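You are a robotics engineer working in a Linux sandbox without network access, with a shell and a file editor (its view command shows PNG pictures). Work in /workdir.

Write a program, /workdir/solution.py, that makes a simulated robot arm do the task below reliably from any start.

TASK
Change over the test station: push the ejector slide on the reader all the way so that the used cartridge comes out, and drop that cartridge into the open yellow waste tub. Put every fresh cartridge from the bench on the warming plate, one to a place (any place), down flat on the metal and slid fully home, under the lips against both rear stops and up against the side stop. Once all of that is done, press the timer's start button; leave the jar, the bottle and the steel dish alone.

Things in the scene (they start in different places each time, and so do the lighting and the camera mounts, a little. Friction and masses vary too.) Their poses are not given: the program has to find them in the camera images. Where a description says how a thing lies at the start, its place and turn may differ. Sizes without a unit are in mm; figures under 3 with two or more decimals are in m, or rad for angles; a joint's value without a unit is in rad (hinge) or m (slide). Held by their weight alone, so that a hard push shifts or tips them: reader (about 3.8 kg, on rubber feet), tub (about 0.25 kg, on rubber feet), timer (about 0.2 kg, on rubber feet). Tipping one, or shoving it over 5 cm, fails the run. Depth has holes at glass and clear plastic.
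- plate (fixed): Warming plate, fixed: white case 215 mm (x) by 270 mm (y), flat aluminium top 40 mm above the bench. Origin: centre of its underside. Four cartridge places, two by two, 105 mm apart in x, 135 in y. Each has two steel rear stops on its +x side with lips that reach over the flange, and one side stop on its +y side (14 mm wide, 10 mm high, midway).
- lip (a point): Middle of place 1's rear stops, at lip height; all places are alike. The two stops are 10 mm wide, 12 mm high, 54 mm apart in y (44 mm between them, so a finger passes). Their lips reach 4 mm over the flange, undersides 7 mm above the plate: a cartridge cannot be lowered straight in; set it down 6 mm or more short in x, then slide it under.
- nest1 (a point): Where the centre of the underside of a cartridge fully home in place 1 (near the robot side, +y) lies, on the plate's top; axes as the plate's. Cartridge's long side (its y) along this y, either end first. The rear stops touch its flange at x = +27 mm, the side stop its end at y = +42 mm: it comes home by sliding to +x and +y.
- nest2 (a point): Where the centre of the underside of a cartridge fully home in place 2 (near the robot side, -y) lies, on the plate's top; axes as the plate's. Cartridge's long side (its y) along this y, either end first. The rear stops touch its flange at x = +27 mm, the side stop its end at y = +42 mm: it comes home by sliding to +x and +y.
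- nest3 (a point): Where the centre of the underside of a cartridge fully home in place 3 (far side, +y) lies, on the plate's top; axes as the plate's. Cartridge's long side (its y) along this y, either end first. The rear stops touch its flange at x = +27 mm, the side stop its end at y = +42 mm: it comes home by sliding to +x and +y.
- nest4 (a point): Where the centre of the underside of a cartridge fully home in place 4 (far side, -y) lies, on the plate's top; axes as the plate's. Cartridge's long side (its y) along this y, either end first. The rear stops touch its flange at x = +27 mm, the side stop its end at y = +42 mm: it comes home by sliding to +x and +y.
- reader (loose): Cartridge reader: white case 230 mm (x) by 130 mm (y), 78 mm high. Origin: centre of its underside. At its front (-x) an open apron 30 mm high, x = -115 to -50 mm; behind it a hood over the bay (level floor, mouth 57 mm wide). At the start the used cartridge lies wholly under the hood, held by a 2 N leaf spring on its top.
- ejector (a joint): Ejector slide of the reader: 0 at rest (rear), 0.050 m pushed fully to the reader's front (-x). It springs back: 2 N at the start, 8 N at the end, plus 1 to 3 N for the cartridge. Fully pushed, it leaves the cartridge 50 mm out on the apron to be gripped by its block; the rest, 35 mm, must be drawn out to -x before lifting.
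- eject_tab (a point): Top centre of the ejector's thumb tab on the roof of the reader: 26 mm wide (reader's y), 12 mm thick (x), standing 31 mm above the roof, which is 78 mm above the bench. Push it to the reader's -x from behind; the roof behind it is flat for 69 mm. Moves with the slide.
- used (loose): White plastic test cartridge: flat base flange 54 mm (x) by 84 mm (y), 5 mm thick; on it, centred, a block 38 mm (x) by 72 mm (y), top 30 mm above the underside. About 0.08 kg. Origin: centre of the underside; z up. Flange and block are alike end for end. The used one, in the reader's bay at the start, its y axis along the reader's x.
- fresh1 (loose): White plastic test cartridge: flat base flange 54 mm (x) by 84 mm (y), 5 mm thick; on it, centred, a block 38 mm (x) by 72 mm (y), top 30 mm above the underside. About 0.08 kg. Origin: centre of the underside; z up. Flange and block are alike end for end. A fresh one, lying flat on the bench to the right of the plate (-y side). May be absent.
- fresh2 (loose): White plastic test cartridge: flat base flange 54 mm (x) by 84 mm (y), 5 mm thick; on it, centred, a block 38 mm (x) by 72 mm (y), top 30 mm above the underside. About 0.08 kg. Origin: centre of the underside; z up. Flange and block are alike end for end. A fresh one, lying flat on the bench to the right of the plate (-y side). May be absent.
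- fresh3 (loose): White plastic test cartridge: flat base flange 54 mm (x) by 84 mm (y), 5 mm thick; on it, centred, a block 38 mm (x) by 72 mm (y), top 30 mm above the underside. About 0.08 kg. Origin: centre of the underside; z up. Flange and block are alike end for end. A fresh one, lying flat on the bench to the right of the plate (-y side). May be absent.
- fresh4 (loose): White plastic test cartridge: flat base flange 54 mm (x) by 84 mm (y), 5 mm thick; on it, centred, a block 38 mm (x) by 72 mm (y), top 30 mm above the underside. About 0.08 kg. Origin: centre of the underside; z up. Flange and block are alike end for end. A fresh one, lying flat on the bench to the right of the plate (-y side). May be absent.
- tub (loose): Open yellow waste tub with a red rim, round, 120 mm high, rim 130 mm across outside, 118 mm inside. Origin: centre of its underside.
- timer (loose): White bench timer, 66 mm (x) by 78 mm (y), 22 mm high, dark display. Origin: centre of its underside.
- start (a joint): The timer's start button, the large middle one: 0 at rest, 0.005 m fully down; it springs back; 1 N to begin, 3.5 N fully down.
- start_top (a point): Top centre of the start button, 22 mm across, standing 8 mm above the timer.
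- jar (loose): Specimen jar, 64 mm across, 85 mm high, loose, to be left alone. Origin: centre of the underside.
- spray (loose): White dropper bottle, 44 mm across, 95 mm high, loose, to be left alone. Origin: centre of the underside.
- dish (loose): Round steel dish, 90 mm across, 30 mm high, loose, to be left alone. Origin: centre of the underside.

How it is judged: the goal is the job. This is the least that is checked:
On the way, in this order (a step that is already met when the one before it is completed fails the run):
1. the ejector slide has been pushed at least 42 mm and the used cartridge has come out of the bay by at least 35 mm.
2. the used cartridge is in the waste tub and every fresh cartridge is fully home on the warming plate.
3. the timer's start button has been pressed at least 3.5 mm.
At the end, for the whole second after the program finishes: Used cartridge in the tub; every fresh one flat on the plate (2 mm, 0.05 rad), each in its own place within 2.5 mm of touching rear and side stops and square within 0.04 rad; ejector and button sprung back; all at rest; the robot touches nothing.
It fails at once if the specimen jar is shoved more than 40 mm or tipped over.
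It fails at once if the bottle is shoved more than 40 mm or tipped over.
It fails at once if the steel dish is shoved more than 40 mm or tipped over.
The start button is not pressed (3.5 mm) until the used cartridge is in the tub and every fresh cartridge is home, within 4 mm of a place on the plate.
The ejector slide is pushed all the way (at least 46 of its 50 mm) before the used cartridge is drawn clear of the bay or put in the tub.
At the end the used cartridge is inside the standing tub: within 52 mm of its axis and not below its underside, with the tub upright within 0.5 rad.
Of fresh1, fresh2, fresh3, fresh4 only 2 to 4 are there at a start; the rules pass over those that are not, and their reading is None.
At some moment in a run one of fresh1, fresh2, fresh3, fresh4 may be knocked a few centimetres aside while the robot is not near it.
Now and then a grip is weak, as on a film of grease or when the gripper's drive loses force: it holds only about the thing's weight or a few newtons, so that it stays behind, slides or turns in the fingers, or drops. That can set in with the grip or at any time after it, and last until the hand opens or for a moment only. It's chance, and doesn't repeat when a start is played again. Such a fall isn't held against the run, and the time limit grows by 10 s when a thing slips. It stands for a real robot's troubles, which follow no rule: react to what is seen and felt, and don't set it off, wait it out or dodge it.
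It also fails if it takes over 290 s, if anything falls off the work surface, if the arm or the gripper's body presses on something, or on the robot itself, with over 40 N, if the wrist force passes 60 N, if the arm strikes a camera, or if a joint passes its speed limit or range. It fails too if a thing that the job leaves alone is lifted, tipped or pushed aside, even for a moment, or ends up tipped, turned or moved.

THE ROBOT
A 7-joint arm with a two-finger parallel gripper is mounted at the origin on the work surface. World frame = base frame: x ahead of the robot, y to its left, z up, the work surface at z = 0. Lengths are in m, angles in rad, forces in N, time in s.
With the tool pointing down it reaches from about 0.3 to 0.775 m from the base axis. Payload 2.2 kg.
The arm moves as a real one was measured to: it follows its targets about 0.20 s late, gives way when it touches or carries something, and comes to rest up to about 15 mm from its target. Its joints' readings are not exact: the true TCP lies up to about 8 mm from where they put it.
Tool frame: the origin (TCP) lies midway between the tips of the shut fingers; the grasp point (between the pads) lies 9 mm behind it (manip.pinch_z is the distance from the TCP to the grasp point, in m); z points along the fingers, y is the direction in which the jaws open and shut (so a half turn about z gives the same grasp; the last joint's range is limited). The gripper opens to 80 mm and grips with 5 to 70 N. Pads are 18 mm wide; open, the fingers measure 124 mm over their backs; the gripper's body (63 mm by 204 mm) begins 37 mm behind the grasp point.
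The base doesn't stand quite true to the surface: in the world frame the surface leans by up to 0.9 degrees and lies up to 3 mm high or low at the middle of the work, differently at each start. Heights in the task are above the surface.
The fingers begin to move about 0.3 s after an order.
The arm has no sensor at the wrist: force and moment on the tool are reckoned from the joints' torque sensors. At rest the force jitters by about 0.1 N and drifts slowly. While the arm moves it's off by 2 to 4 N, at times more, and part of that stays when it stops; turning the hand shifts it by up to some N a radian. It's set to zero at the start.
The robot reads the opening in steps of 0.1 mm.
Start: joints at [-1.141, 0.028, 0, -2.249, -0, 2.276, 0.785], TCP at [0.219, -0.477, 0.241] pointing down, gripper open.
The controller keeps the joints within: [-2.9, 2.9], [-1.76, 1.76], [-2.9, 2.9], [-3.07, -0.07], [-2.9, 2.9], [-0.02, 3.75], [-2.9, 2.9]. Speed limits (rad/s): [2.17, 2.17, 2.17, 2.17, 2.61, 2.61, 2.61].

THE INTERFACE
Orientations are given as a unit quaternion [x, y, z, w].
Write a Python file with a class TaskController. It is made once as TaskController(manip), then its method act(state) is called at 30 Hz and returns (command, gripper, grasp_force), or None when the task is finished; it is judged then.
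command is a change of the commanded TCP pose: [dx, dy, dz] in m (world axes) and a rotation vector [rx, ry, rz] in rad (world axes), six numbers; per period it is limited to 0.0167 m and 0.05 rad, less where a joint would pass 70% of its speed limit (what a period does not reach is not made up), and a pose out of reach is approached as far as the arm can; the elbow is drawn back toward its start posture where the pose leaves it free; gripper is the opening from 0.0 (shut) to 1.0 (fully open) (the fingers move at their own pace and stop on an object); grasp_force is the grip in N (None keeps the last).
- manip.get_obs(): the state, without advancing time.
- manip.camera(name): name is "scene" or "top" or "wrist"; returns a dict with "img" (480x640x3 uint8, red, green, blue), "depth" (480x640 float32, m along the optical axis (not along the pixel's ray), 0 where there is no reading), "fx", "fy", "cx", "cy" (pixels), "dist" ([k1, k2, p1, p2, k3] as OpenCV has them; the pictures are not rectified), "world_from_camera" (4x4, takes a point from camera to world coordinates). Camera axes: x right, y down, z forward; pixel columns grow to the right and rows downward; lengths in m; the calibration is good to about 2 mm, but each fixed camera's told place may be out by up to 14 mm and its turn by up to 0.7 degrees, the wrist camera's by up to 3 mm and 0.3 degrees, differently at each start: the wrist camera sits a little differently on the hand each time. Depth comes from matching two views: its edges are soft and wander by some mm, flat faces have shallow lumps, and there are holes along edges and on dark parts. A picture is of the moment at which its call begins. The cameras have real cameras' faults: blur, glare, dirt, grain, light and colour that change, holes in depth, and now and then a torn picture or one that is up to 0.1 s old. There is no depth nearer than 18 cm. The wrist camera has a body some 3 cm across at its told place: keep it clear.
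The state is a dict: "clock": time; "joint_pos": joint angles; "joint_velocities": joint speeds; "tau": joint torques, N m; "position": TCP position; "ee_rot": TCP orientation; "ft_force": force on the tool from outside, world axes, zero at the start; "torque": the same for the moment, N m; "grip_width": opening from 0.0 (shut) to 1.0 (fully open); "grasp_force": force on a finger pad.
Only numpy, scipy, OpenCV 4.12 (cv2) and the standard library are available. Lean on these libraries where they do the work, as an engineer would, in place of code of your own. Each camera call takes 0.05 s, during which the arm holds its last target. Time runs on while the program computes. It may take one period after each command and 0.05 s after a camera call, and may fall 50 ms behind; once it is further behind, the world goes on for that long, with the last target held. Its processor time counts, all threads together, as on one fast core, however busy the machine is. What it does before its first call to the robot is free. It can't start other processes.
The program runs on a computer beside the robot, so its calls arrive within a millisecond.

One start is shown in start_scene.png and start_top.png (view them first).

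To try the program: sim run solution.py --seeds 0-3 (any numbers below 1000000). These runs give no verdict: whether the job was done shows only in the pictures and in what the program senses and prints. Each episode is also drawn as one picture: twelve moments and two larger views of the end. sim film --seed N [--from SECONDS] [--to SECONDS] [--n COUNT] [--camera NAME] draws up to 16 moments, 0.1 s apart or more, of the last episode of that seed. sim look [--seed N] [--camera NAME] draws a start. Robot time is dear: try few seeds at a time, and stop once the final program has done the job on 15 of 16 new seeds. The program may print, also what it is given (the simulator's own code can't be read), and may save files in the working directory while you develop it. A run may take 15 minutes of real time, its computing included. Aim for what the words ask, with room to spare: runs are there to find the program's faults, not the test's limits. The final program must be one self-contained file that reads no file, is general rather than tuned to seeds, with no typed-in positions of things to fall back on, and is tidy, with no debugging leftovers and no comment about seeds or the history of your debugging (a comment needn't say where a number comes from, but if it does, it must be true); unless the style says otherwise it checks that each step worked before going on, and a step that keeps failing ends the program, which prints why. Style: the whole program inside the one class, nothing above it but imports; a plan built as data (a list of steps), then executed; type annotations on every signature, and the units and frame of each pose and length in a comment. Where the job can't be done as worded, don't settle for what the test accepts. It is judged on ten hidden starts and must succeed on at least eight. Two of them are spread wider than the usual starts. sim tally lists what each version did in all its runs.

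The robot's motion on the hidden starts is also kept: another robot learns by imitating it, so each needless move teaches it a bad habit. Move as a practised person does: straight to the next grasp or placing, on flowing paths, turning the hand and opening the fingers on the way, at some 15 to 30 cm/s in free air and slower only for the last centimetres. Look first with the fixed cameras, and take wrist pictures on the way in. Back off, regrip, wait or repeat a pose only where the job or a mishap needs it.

```bash
cd /workdir; ls -la; sim --help; nproc; python3 -V
```

View /workdir/start_scene.png

View /workdir/start_top.png

```text
total 940
drwxr-xr-x  3 agent agent   4096 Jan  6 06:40 .
drwxr-xr-x 23 root  root    4096 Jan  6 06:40 ..
drwxr-xr-x  2 agent agent   4096 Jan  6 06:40 pics
-rw-r--r--  1 agent agent 479748 Jan  1  1970 start_scene.png
-rw-r--r--  1 agent agent 464891 Jan  1  1970 start_top.png
usage: sim [-h] {run,look,film,tally} ...

positional arguments:
  {run,look,film,tally}

options:
  -h, --help            show this help message and exit
4
Python 3.13.15
```

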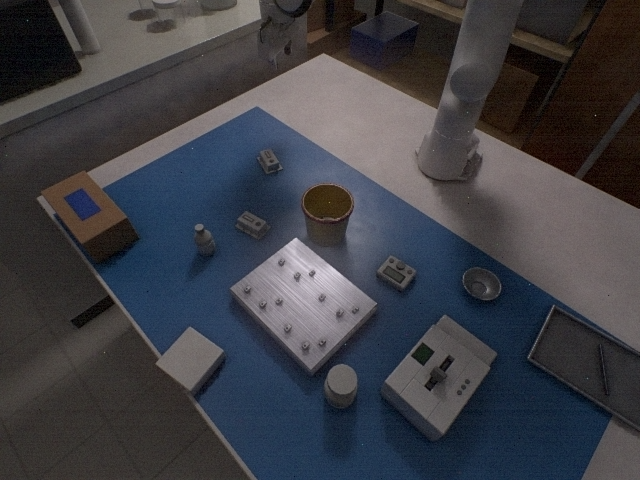

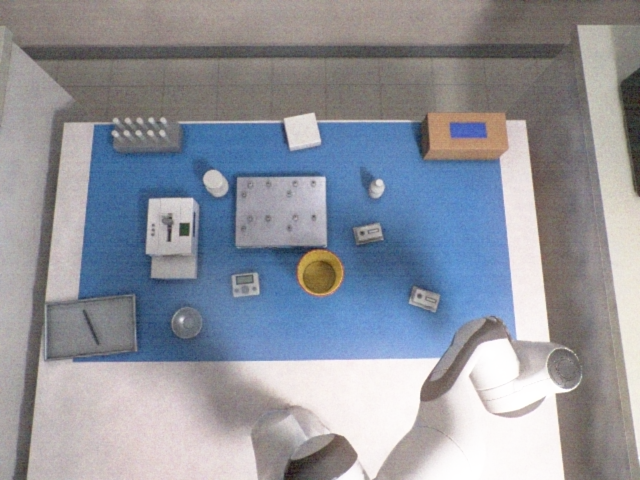

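```bash
cd /workdir; for c in run look film tally; do sim $c --help; done; ls pics; python3 -c "import numpy,scipy,cv2;print(numpy.__version__,scipy.__version__,cv2.__version__)"; pip list 2>/dev/null
```

```text
usage: sim run [-h] [--seeds SEEDS] [--film] program

positional arguments:
  program

options:
  -h, --help     show this help message and exit
  --seeds SEEDS
  --film
usage: sim look [-h] [--seed SEED] [--camera CAMERA]

options:
  -h, --help       show this help message and exit
  --seed SEED
  --camera CAMERA
usage: sim film [-h] [--seed SEED] [--from START] [--to STOP] [--n N]
                [--camera CAMERA]

options:
  -h, --help       show this help message and exit
  --seed SEED
  --from START
  --to STOP
  --n N
  --camera CAMERA
usage: sim tally [-h] [program]

positional arguments:
  program

options:
  -h, --help  show this help message and exit
2.3.5 1.16.1 4.12.0
```

```bash
cd /workdir; mkdir -p data; cat > cap.py <<'E'
import numpy as np, pickle, time, os
class TaskController:
    def __init__(s,m):
        s.m=m
    def act(s,st):
        d={'st':st}
        for n in ('top','scene','wrist'):
            d[n]=[s.m.camera(n) for _ in range(3)]
        print(st, s.m.pinch_z, [a for a in dir(s.m) if not a.startswith('_')])
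        for n in ('top','scene','wrist'):
            c=d[n][0]; print(n,{k:v for k,v in c.items() if k not in('img','depth')})
        pickle.dump(d,open('/workdir/data/cap_%d.pkl'%time.time_ns(),'wb'))
        return None
E
time sim run cap.py --seeds 0-1; ls data pics
```

```text
seed 0: ran (1.75 s)
  peaks (forces smoothed over 0.04 s; joint_speed as a share of its limit): {'wrist_N': 0.05, 'joint_speed': 0.0}
  printed:
    {'clock': 0.0, 'joint_pos': array([-1.14110156e+00,  2.93760421e-02,  1.18495234e-04, -2.24856918e+00,
           -1.13157658e-08,  2.27619372e+00,  7.85403015e-01]), 'joint_velocities': array([-0.00208874, -0.00087005, -0.00136013,  0.00022424,  0.00109401,
            0.00281574,  0.00034308]), 'tau': array([-1.00036716e-01, -2.92228182e+01, -6.12163002e-02,  2.10809860e+01,
            4.81030958e-01,  2.31478240e+00,  2.27579162e-02]), 'position': array([ 0.21871955, -0.47714135,  0.24033174]), 'ee_rot': array([ 8.41633671e-01, -5.40048143e-01, -7.36125911e-04, -4.74403641e-04]), 'ft_force': array([0., 0., 0.]), 'torque': array([-0.00170309, -0.00110162, -0.00256172]), 'grasp_force': 0.0, 'grip_width': 1.000136645962733} 0.0088 ['MotionError', 'camera', 'get_obs', 'pinch_z']
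    top {'fx': 435.06, 'fy': 434.46, 'cx': 317.55, 'cy': 239.66, 'dist': array([-0.05533,  0.06123, -0.00026,  0.00124, -0.02078]), 'world_from_camera': array([[-0.01297448, -0.98086063,  0.19427836,  0.29742007],
           [-0.99988759,  0.01418694,  0.00485071, -0.06302131],
           [-0.00751409, -0.19419359, -0.98093445,  1.29874982],
           [ 0.        ,  0.        ,  0.        ,  1.        ]])}
    scene {'fx': 381.24, 'fy': 380.86, 'cx': 312.84, 'cy': 238.35, 'dist': array([0., 0., 0., 0., 0.]), 'world_from_camera': array([[-0.71552203,  0.54980148, -0.43098324,  0.90824217],
           [ 0.69830939,  0.58039019, -0.41894059,  0.3428592 ],
           [ 0.01980429, -0.60072086, -0.79921351,  0.82108698],
           [ 0.        ,  0.        ,  0.        ,  1.        ]])}
    wrist {'fx': 270.76, 'fy': 289.40000000000003, 'cx': 315.3, 'cy': 236.5, 'dist': array([0., 0., 0., 0., 0.]), 'world_from_camera': array([[-9.08756355e-01, -3.85545018e-01, -1.59740185e-01,
             2.58524352e-01],
           [-4.17326794e-01,  8.39993294e-01,  3.46770261e-01,
            -5.52384249e-01],
           [ 4.85137631e-04,  3.81793538e-01, -9.24247510e-01,
             3.33128663e-01],
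           [ 0.00000000e+00,  0.00000000e+00,  0.00000000e+00,
             1.00000000e+00]])}
seed 1: ran (1.75 s)
  peaks (forces smoothed over 0.04 s; joint_speed as a share of its limit): {'wrist_N': 0.05, 'joint_speed': 0.0}
  printed:
    {'clock': 0.0, 'joint_pos': array([-1.14109967e+00,  2.93730062e-02,  1.00401963e-04, -2.24857085e+00,
            4.59022306e-07,  2.27619748e+00,  7.85399296e-01]), 'joint_velocities': array([-0.00177764,  0.00014813,  0.00241749,  0.00203999,  0.00127677,
            0.00173738,  0.00096199]), 'tau': array([ 3.42260933e-01, -2.92890543e+01,  3.70091042e-01,  2.10499619e+01,
            4.79134262e-01,  2.30977579e+00,  2.23829938e-02]), 'position': array([ 0.218712  , -0.47714528,  0.24033293]), 'ee_rot': array([ 8.41630222e-01, -5.40053522e-01, -7.34013766e-04, -4.72955379e-04]), 'ft_force': array([0., 0., 0.]), 'torque': array([ 0.00252793, -0.00578379,  0.00171119]), 'grasp_force': 0.0, 'grip_width': 1.000136645962733} 0.0088 ['MotionError', 'camera', 'get_obs', 'pinch_z']
    top {'fx': 435.06, 'fy': 434.46, 'cx': 317.55, 'cy': 239.66, 'dist': array([-0.05533,  0.06123, -0.00026,  0.00124, -0.02078]), 'world_from_camera': array([[-0.03969246, -0.98089704,  0.19043502,  0.28598747],
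           [-0.99912484,  0.04147789,  0.00539717, -0.03750665],
           [-0.01319291, -0.19005414, -0.98168497,  1.31377273],
           [ 0.        ,  0.        ,  0.        ,  1.        ]])}
    scene {'fx': 381.24, 'fy': 380.86, 'cx': 312.84, 'cy': 238.35, 'dist': array([0., 0., 0., 0., 0.]), 'world_from_camera': array([[-0.686558  ,  0.56743151, -0.45459827,  0.92378962],
           [ 0.72691916,  0.54864213, -0.41301374,  0.33125237],
           [ 0.01505476, -0.61401408, -0.78915148,  0.76387551],
           [ 0.        ,  0.        ,  0.        ,  1.        ]])}
    wrist {'fx': 270.76, 'fy': 289.40000000000003, 'cx': 315.3, 'cy': 236.5, 'dist': array([0., 0., 0., 0., 0.]), 'world_from_camera': array([[-9.08762813e-01, -3.85532535e-01, -1.59733573e-01,
             2.58513234e-01],
           [-4.17312730e-01,  8.40000615e-01,  3.46769451e-01,
            -5.52389256e-01],
           [ 4.85394048e-04,  3.81790035e-01, -9.24248956e-01,
             3.33132360e-01],
           [ 0.00000000e+00,  0.00000000e+00,  0.00000000e+00,
             1.00000000e+00]])}
2 run
data:
cap_1799217662963150977.pkl
cap_1799217663161243310.pkl

pics:

real	0m8.423s
user	0m0.028s
sys	0m0.004s
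```

```bash
cd /workdir; sed -i '/print/d;/for n in .*:$/{x;s/^/x/;/^xx$/{x;d};x}' cap.py; cat cap.py; sim run cap.py --seeds 2-15 | tail -3; i=0; for f in $(ls data/cap_*.pkl); do mv $f data/s$i.pkl; i=$((i+1)); done; ls data
cat > v.py <<'E'
import pickle,cv2,numpy as np
for cam in('top','scene'):
  for b in range(0,16,8):
    ims=[pickle.load(open(f'data/s{i}.pkl','rb'))[cam][0]['img'][...,::-1] for i in range(b,b+8)]
    if cam=='top': ims=[cv2.resize(i[60:400,40:600],None,fx=1,fy=1) for i in ims]
    cv2.imwrite(f'pics/{cam}{b}.png',np.vstack([np.hstack(ims[k:k+2]) for k in range(0,8,2)]))
E
python3 v.py
```

```text
import numpy as np, pickle, time, os
class TaskController:
    def __init__(s,m):
        s.m=m
    def act(s,st):
        d={'st':st}
        for n in ('top','scene','wrist'):
            d[n]=[s.m.camera(n) for _ in range(3)]
        pickle.dump(d,open('/workdir/data/cap_%d.pkl'%time.time_ns(),'wb'))
        return None
seed 15: ran (1.75 s)
  peaks (forces smoothed over 0.04 s; joint_speed as a share of its limit): {'wrist_N': 0.05, 'joint_speed': 0.0}
14 run
s0.pkl
s1.pkl
s10.pkl
s11.pkl
s12.pkl
s13.pkl
s14.pkl
s15.pkl
s2.pkl
s3.pkl
s4.pkl
s5.pkl
s6.pkl
s7.pkl
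s8.pkl
s9.pkl
```

View /workdir/pics/top0.png

View /workdir/pics/top8.png

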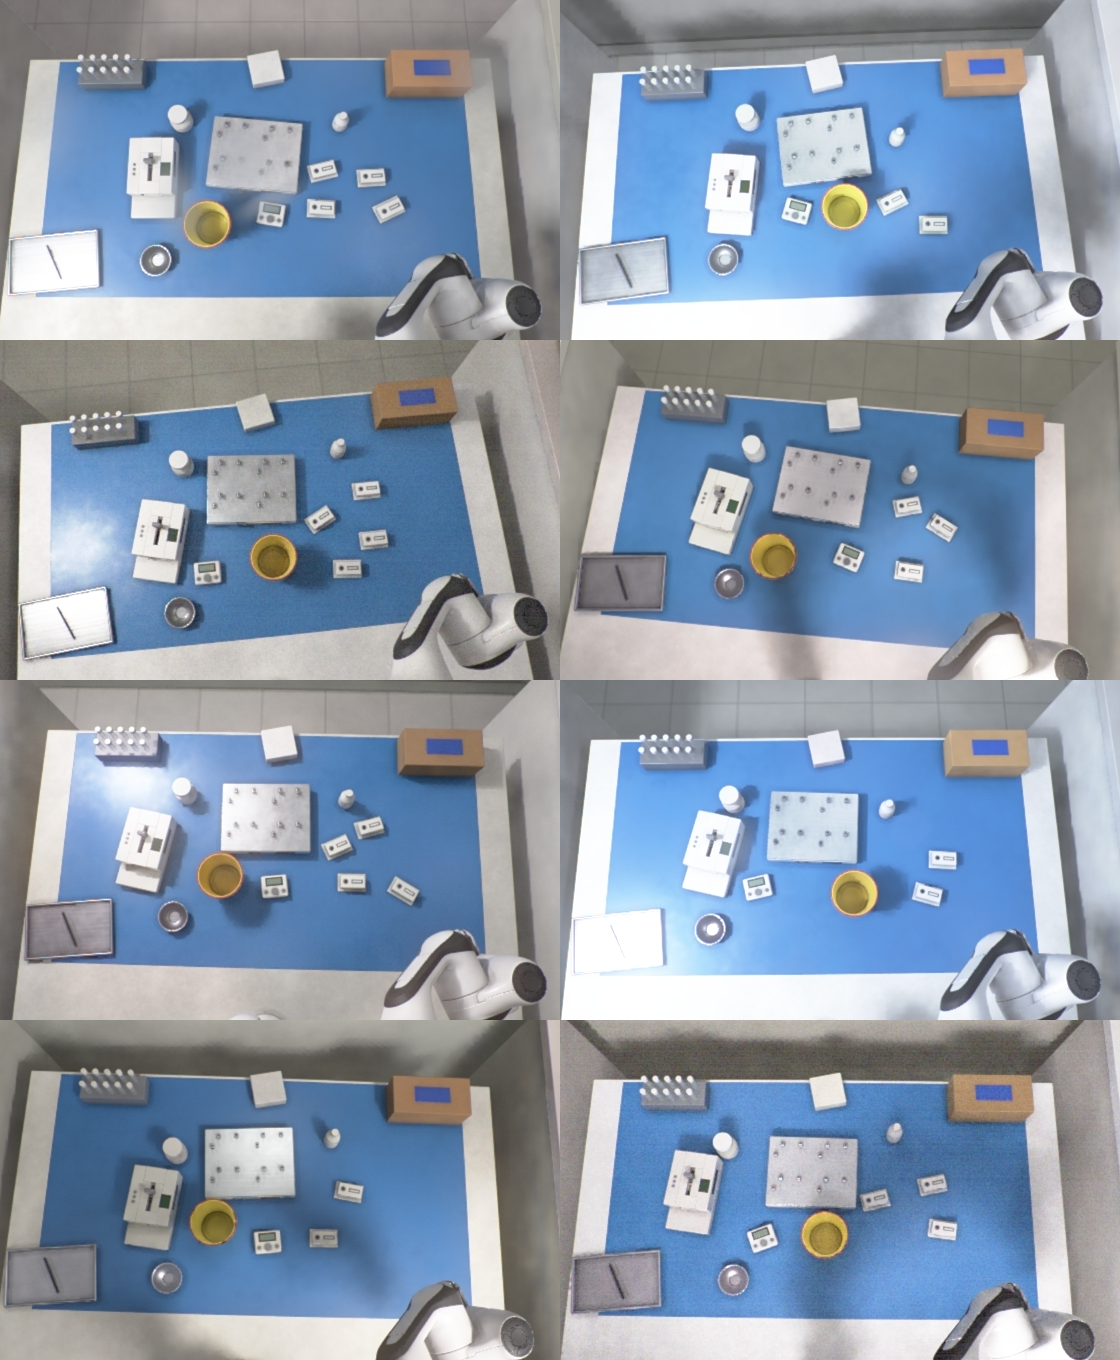

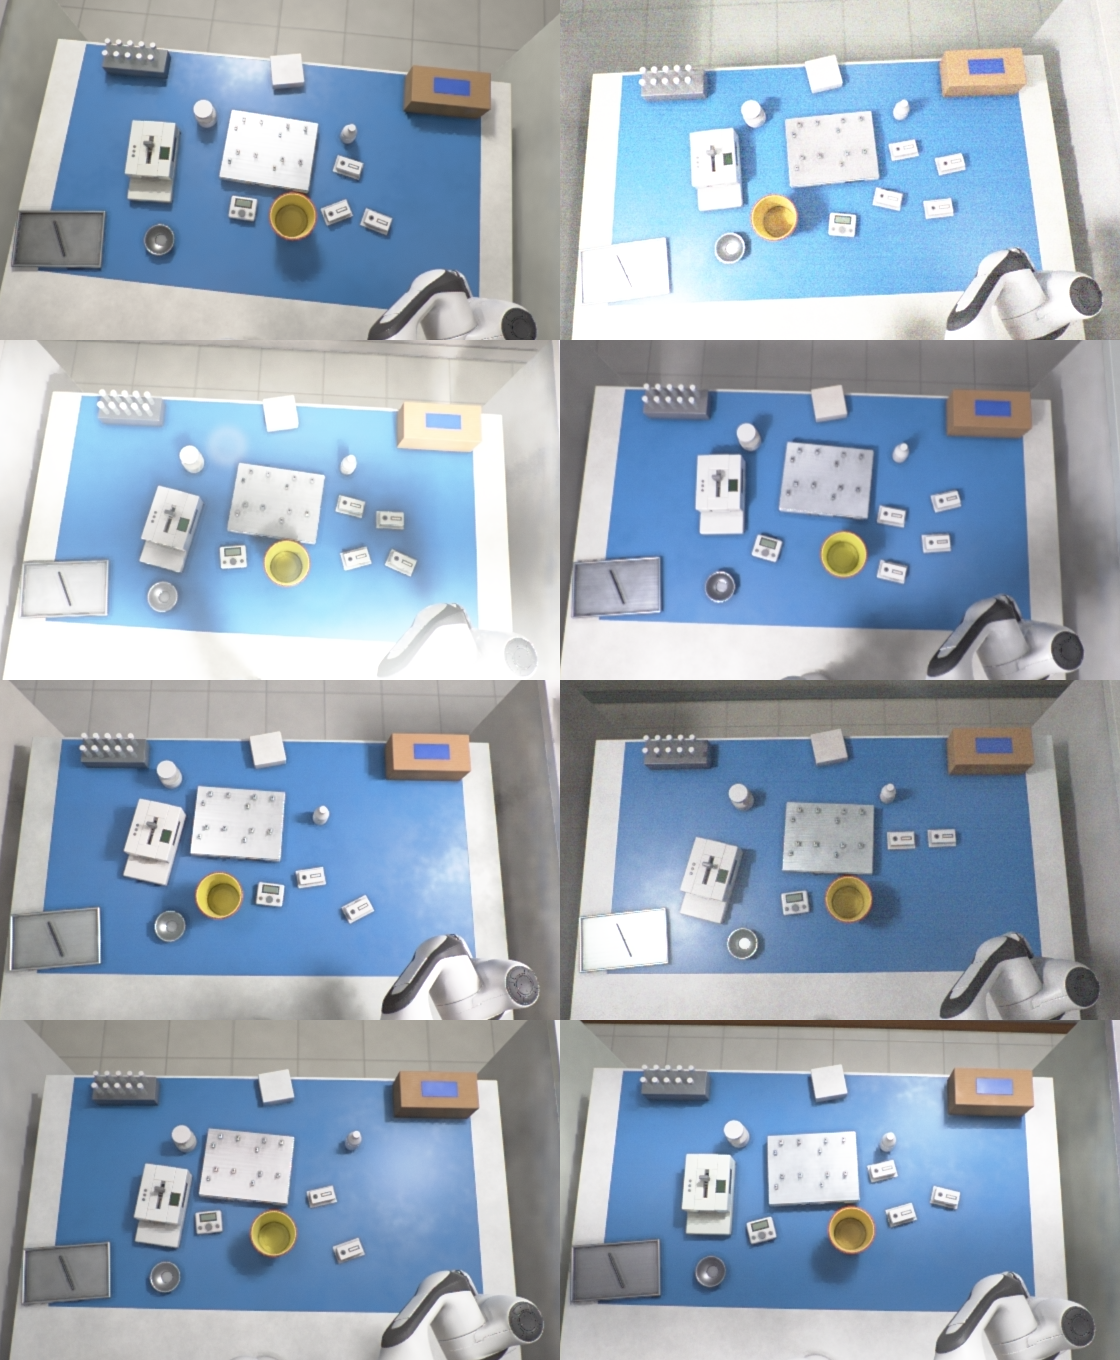

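```bash
cd /workdir; cat > lib.py <<'E'
import pickle,cv2,numpy as np
def load(i): return pickle.load(open(f'data/s{i}.pkl','rb'))
def cloud(c):
    K=np.array([[c['fx'],0,c['cx']],[0,c['fy'],c['cy']],[0,0,1]])
    u,v=np.meshgrid(np.arange(640.),np.arange(480.))
    r=cv2.undistortPoints(np.stack([u,v],-1).reshape(-1,1,2),K,np.asarray(c['dist'])).reshape(480,640,2)
    P=np.concatenate([r,np.ones((480,640,1))],-1)*c['depth'][...,None]
    T=c['world_from_camera']
    return P@T[:3,:3].T+T[:3,3], c['depth']>0
def col(z,ok,lo=-.01,hi=.13):
    im=cv2.applyColorMap(np.clip((z-lo)/(hi-lo)*255,0,255).astype(np.uint8),cv2.COLORMAP_TURBO); im[~ok]=0; return im
E
cat > v.py <<'E'
from lib import *
rows=[]
for i in (0,9,10):
    d=load(i); r=[]
    for cam in('top','scene'):
        P,ok=cloud(d[cam][0]); r.append(col(P[...,2],ok))
    rows.append(np.hstack(r))
cv2.imwrite('pics/a.png',np.vstack(rows))
d=load(0);P,ok=cloud(d['wrist'][0])
cv2.imwrite('pics/b.png',np.vstack([np.hstack([d['wrist'][0]['img'][...,::-1],col(P[...,2],ok)]),np.hstack([d['scene'][0]['img'][...,::-1],load(10)['scene'][0]['img'][...,::-1]])]))
from scipy.spatial.transform import Rotation as R
for i in range(4):
    d=load(i);st=d['st'];Rt=R.from_quat(st['ee_rot']).as_matrix();T=d['wrist'][0]['world_from_camera']
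    print(Rt.T@(T[:3,3]-st['position']),'\n',(Rt.T@T[:3,:3]).round(3))
E
python3 v.py
```

View /workdir/pics/a.png

View /workdir/pics/b.png

```text
[ 0.08482309 -0.00483134 -0.09294562] 
 [[ 0.001 -0.925 -0.38 ]
 [ 1.     0.     0.001]
 [-0.    -0.38   0.925]]
[ 0.08482299 -0.00482872 -0.09294768] 
 [[ 0.001 -0.925 -0.38 ]
 [ 1.     0.     0.001]
 [-0.    -0.38   0.925]]
[ 0.08482276 -0.00482726 -0.09294567] 
 [[ 0.001 -0.925 -0.38 ]
 [ 1.     0.     0.001]
 [-0.    -0.38   0.925]]
[ 0.0848222  -0.0048263  -0.09294647] 
 [[ 0.001 -0.925 -0.38 ]
 [ 1.     0.     0.001]
 [-0.    -0.38   0.925]]
```

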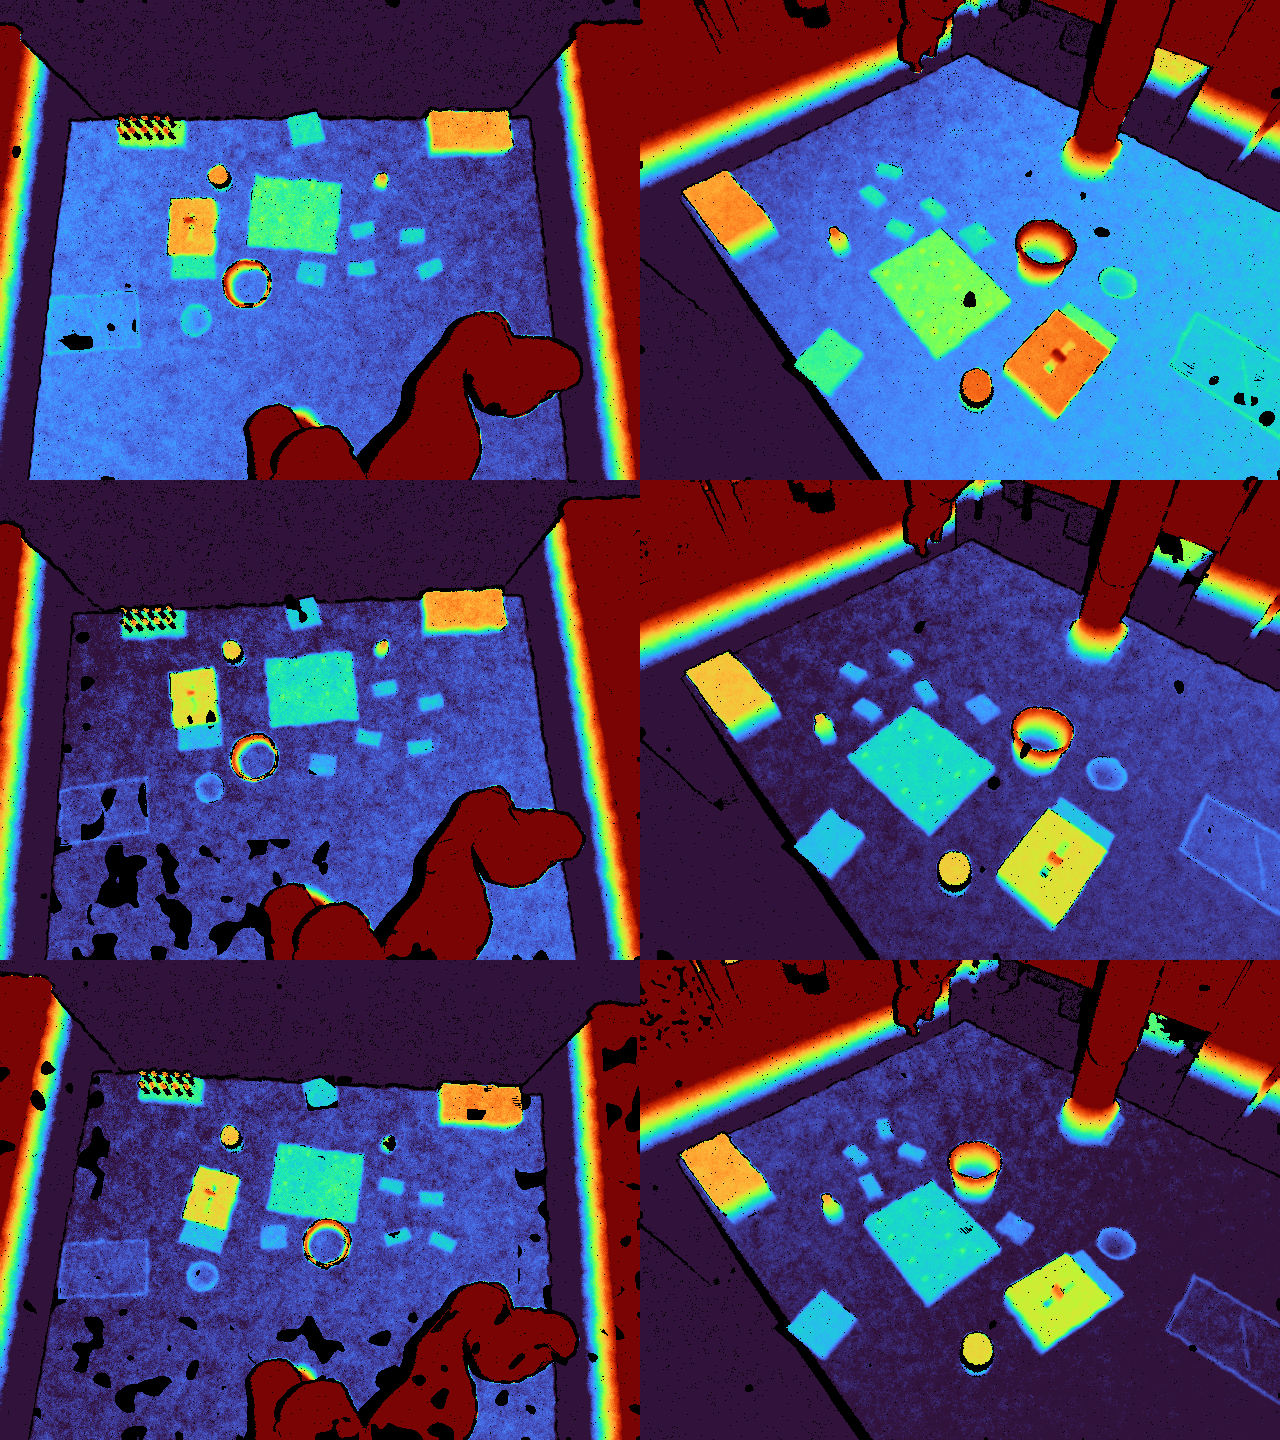

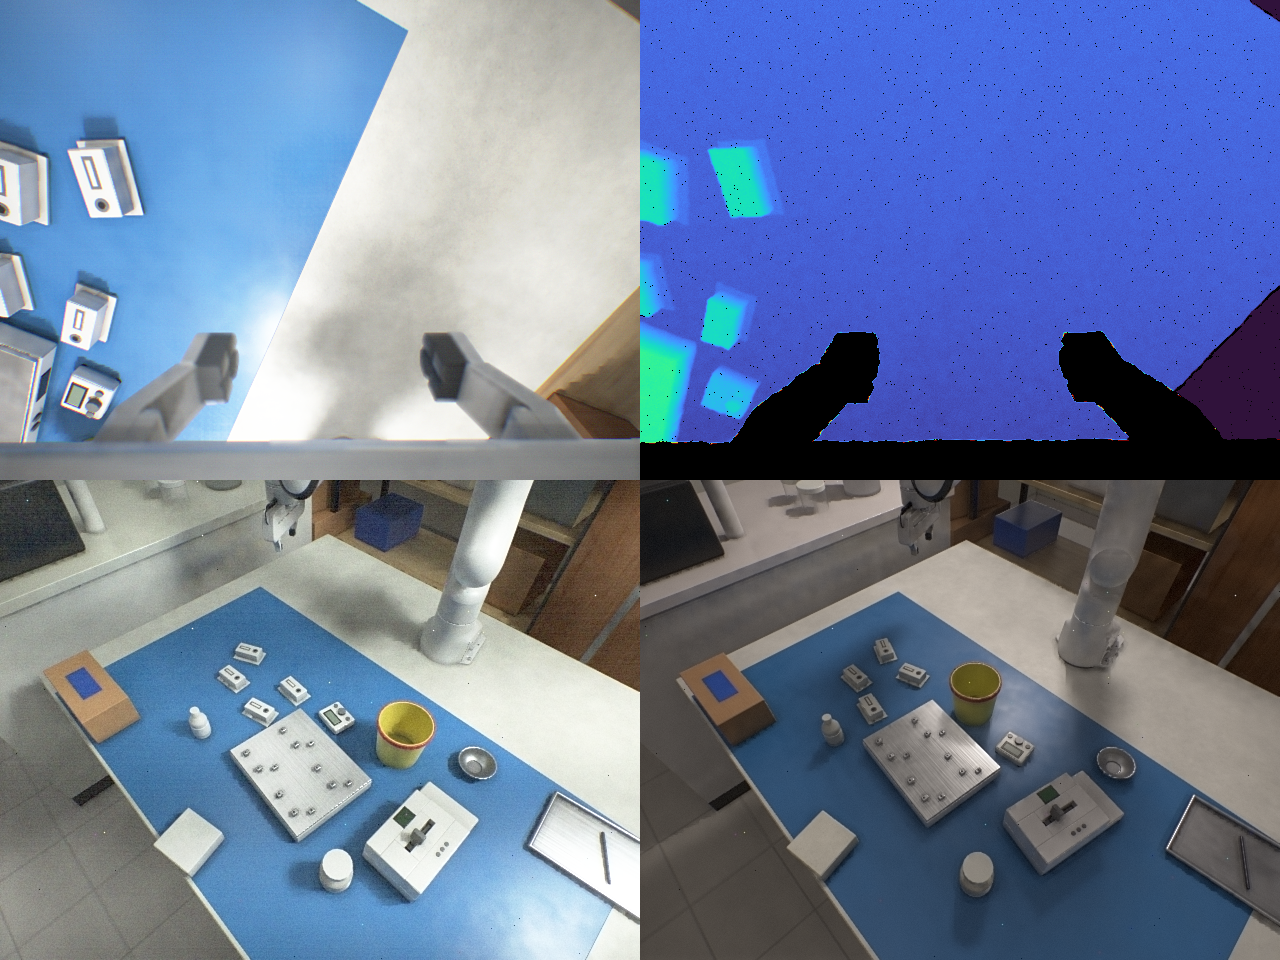

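```bash
cd /workdir; cat >> lib.py <<'E'
def plane(P,ok):
    m=ok&(P[...,0]>.2)&(P[...,0]<.8)&(abs(P[...,1])<.55)&(abs(P[...,2])<.04)
    Q=P[m][::7];A=np.c_[Q[:,:2],np.ones(len(Q))];c=np.array([0,0,np.median(Q[:,2])])
    for t in(.02,.012,.007,.005,.004):
        k=abs(Q[:,2]-A@c)<t;c=np.linalg.lstsq(A[k],Q[k,2],rcond=None)[0]
    return c
def ortho(c,res=.002):
    P,ok=cloud(c);pl=plane(P,ok);h=P[...,2]-P[...,0]*pl[0]-P[...,1]*pl[1]-pl[2]
    i=((.85-P[...,0])/res).astype(int);j=((.55-P[...,1])/res).astype(int)
    H,W=int(.7/res),int(1.1/res);m=ok&(i>=0)&(i<H)&(j>=0)&(j<W)&(h<.2)
    o=np.argsort(h[m]);Z=np.full((H,W),-1.);I=np.zeros((H,W,3),np.uint8)
    Z[i[m][o],j[m][o]]=h[m][o];I[i[m][o],j[m][o]]=c['img'][m][o]
    return Z,I,pl
E
cat > v.py <<'E'
from lib import *
rows=[]
for i in (6,15,8,10):
    d=load(i); r=[]
    for cam in('top','scene'):
        Z,I,pl=ortho(d[cam][0],.003); print(i,cam,pl);im=cv2.resize(col(Z,Z>-1),None,fx=2,fy=2,interpolation=0)
        for k in range(1,8): cv2.line(im,(0,int((.85-k*.1-.1)/.0015)),(10000,int((.85-k*.1-.1)/.0015)),(255,255,255))
        for k in range(-5,6): cv2.line(im,(int((.55-k*.1)/.0015),0),(int((.55-k*.1)/.0015),10000),(255,255,255))
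        r.append(im)
    rows.append(np.hstack(r))
cv2.imwrite('pics/a.png',np.vstack(rows))
E
python3 v.py
```

View /workdir/pics/a.png

```text
6 top [-0.00609481 -0.00194133  0.00595036]
6 scene [ 0.00096862 -0.00951368 -0.00465209]
15 top [ 0.00628343 -0.00753984  0.0014752 ]
15 scene [ 0.00865025  0.0052835  -0.01037363]
8 top [ 0.01388401  0.01180019 -0.00627165]
8 scene [-0.00015     0.01586653  0.00625051]
10 top [-0.00287377 -0.00642388  0.00033585]
10 scene [ 0.00045196 -0.00747841 -0.00792301]
```

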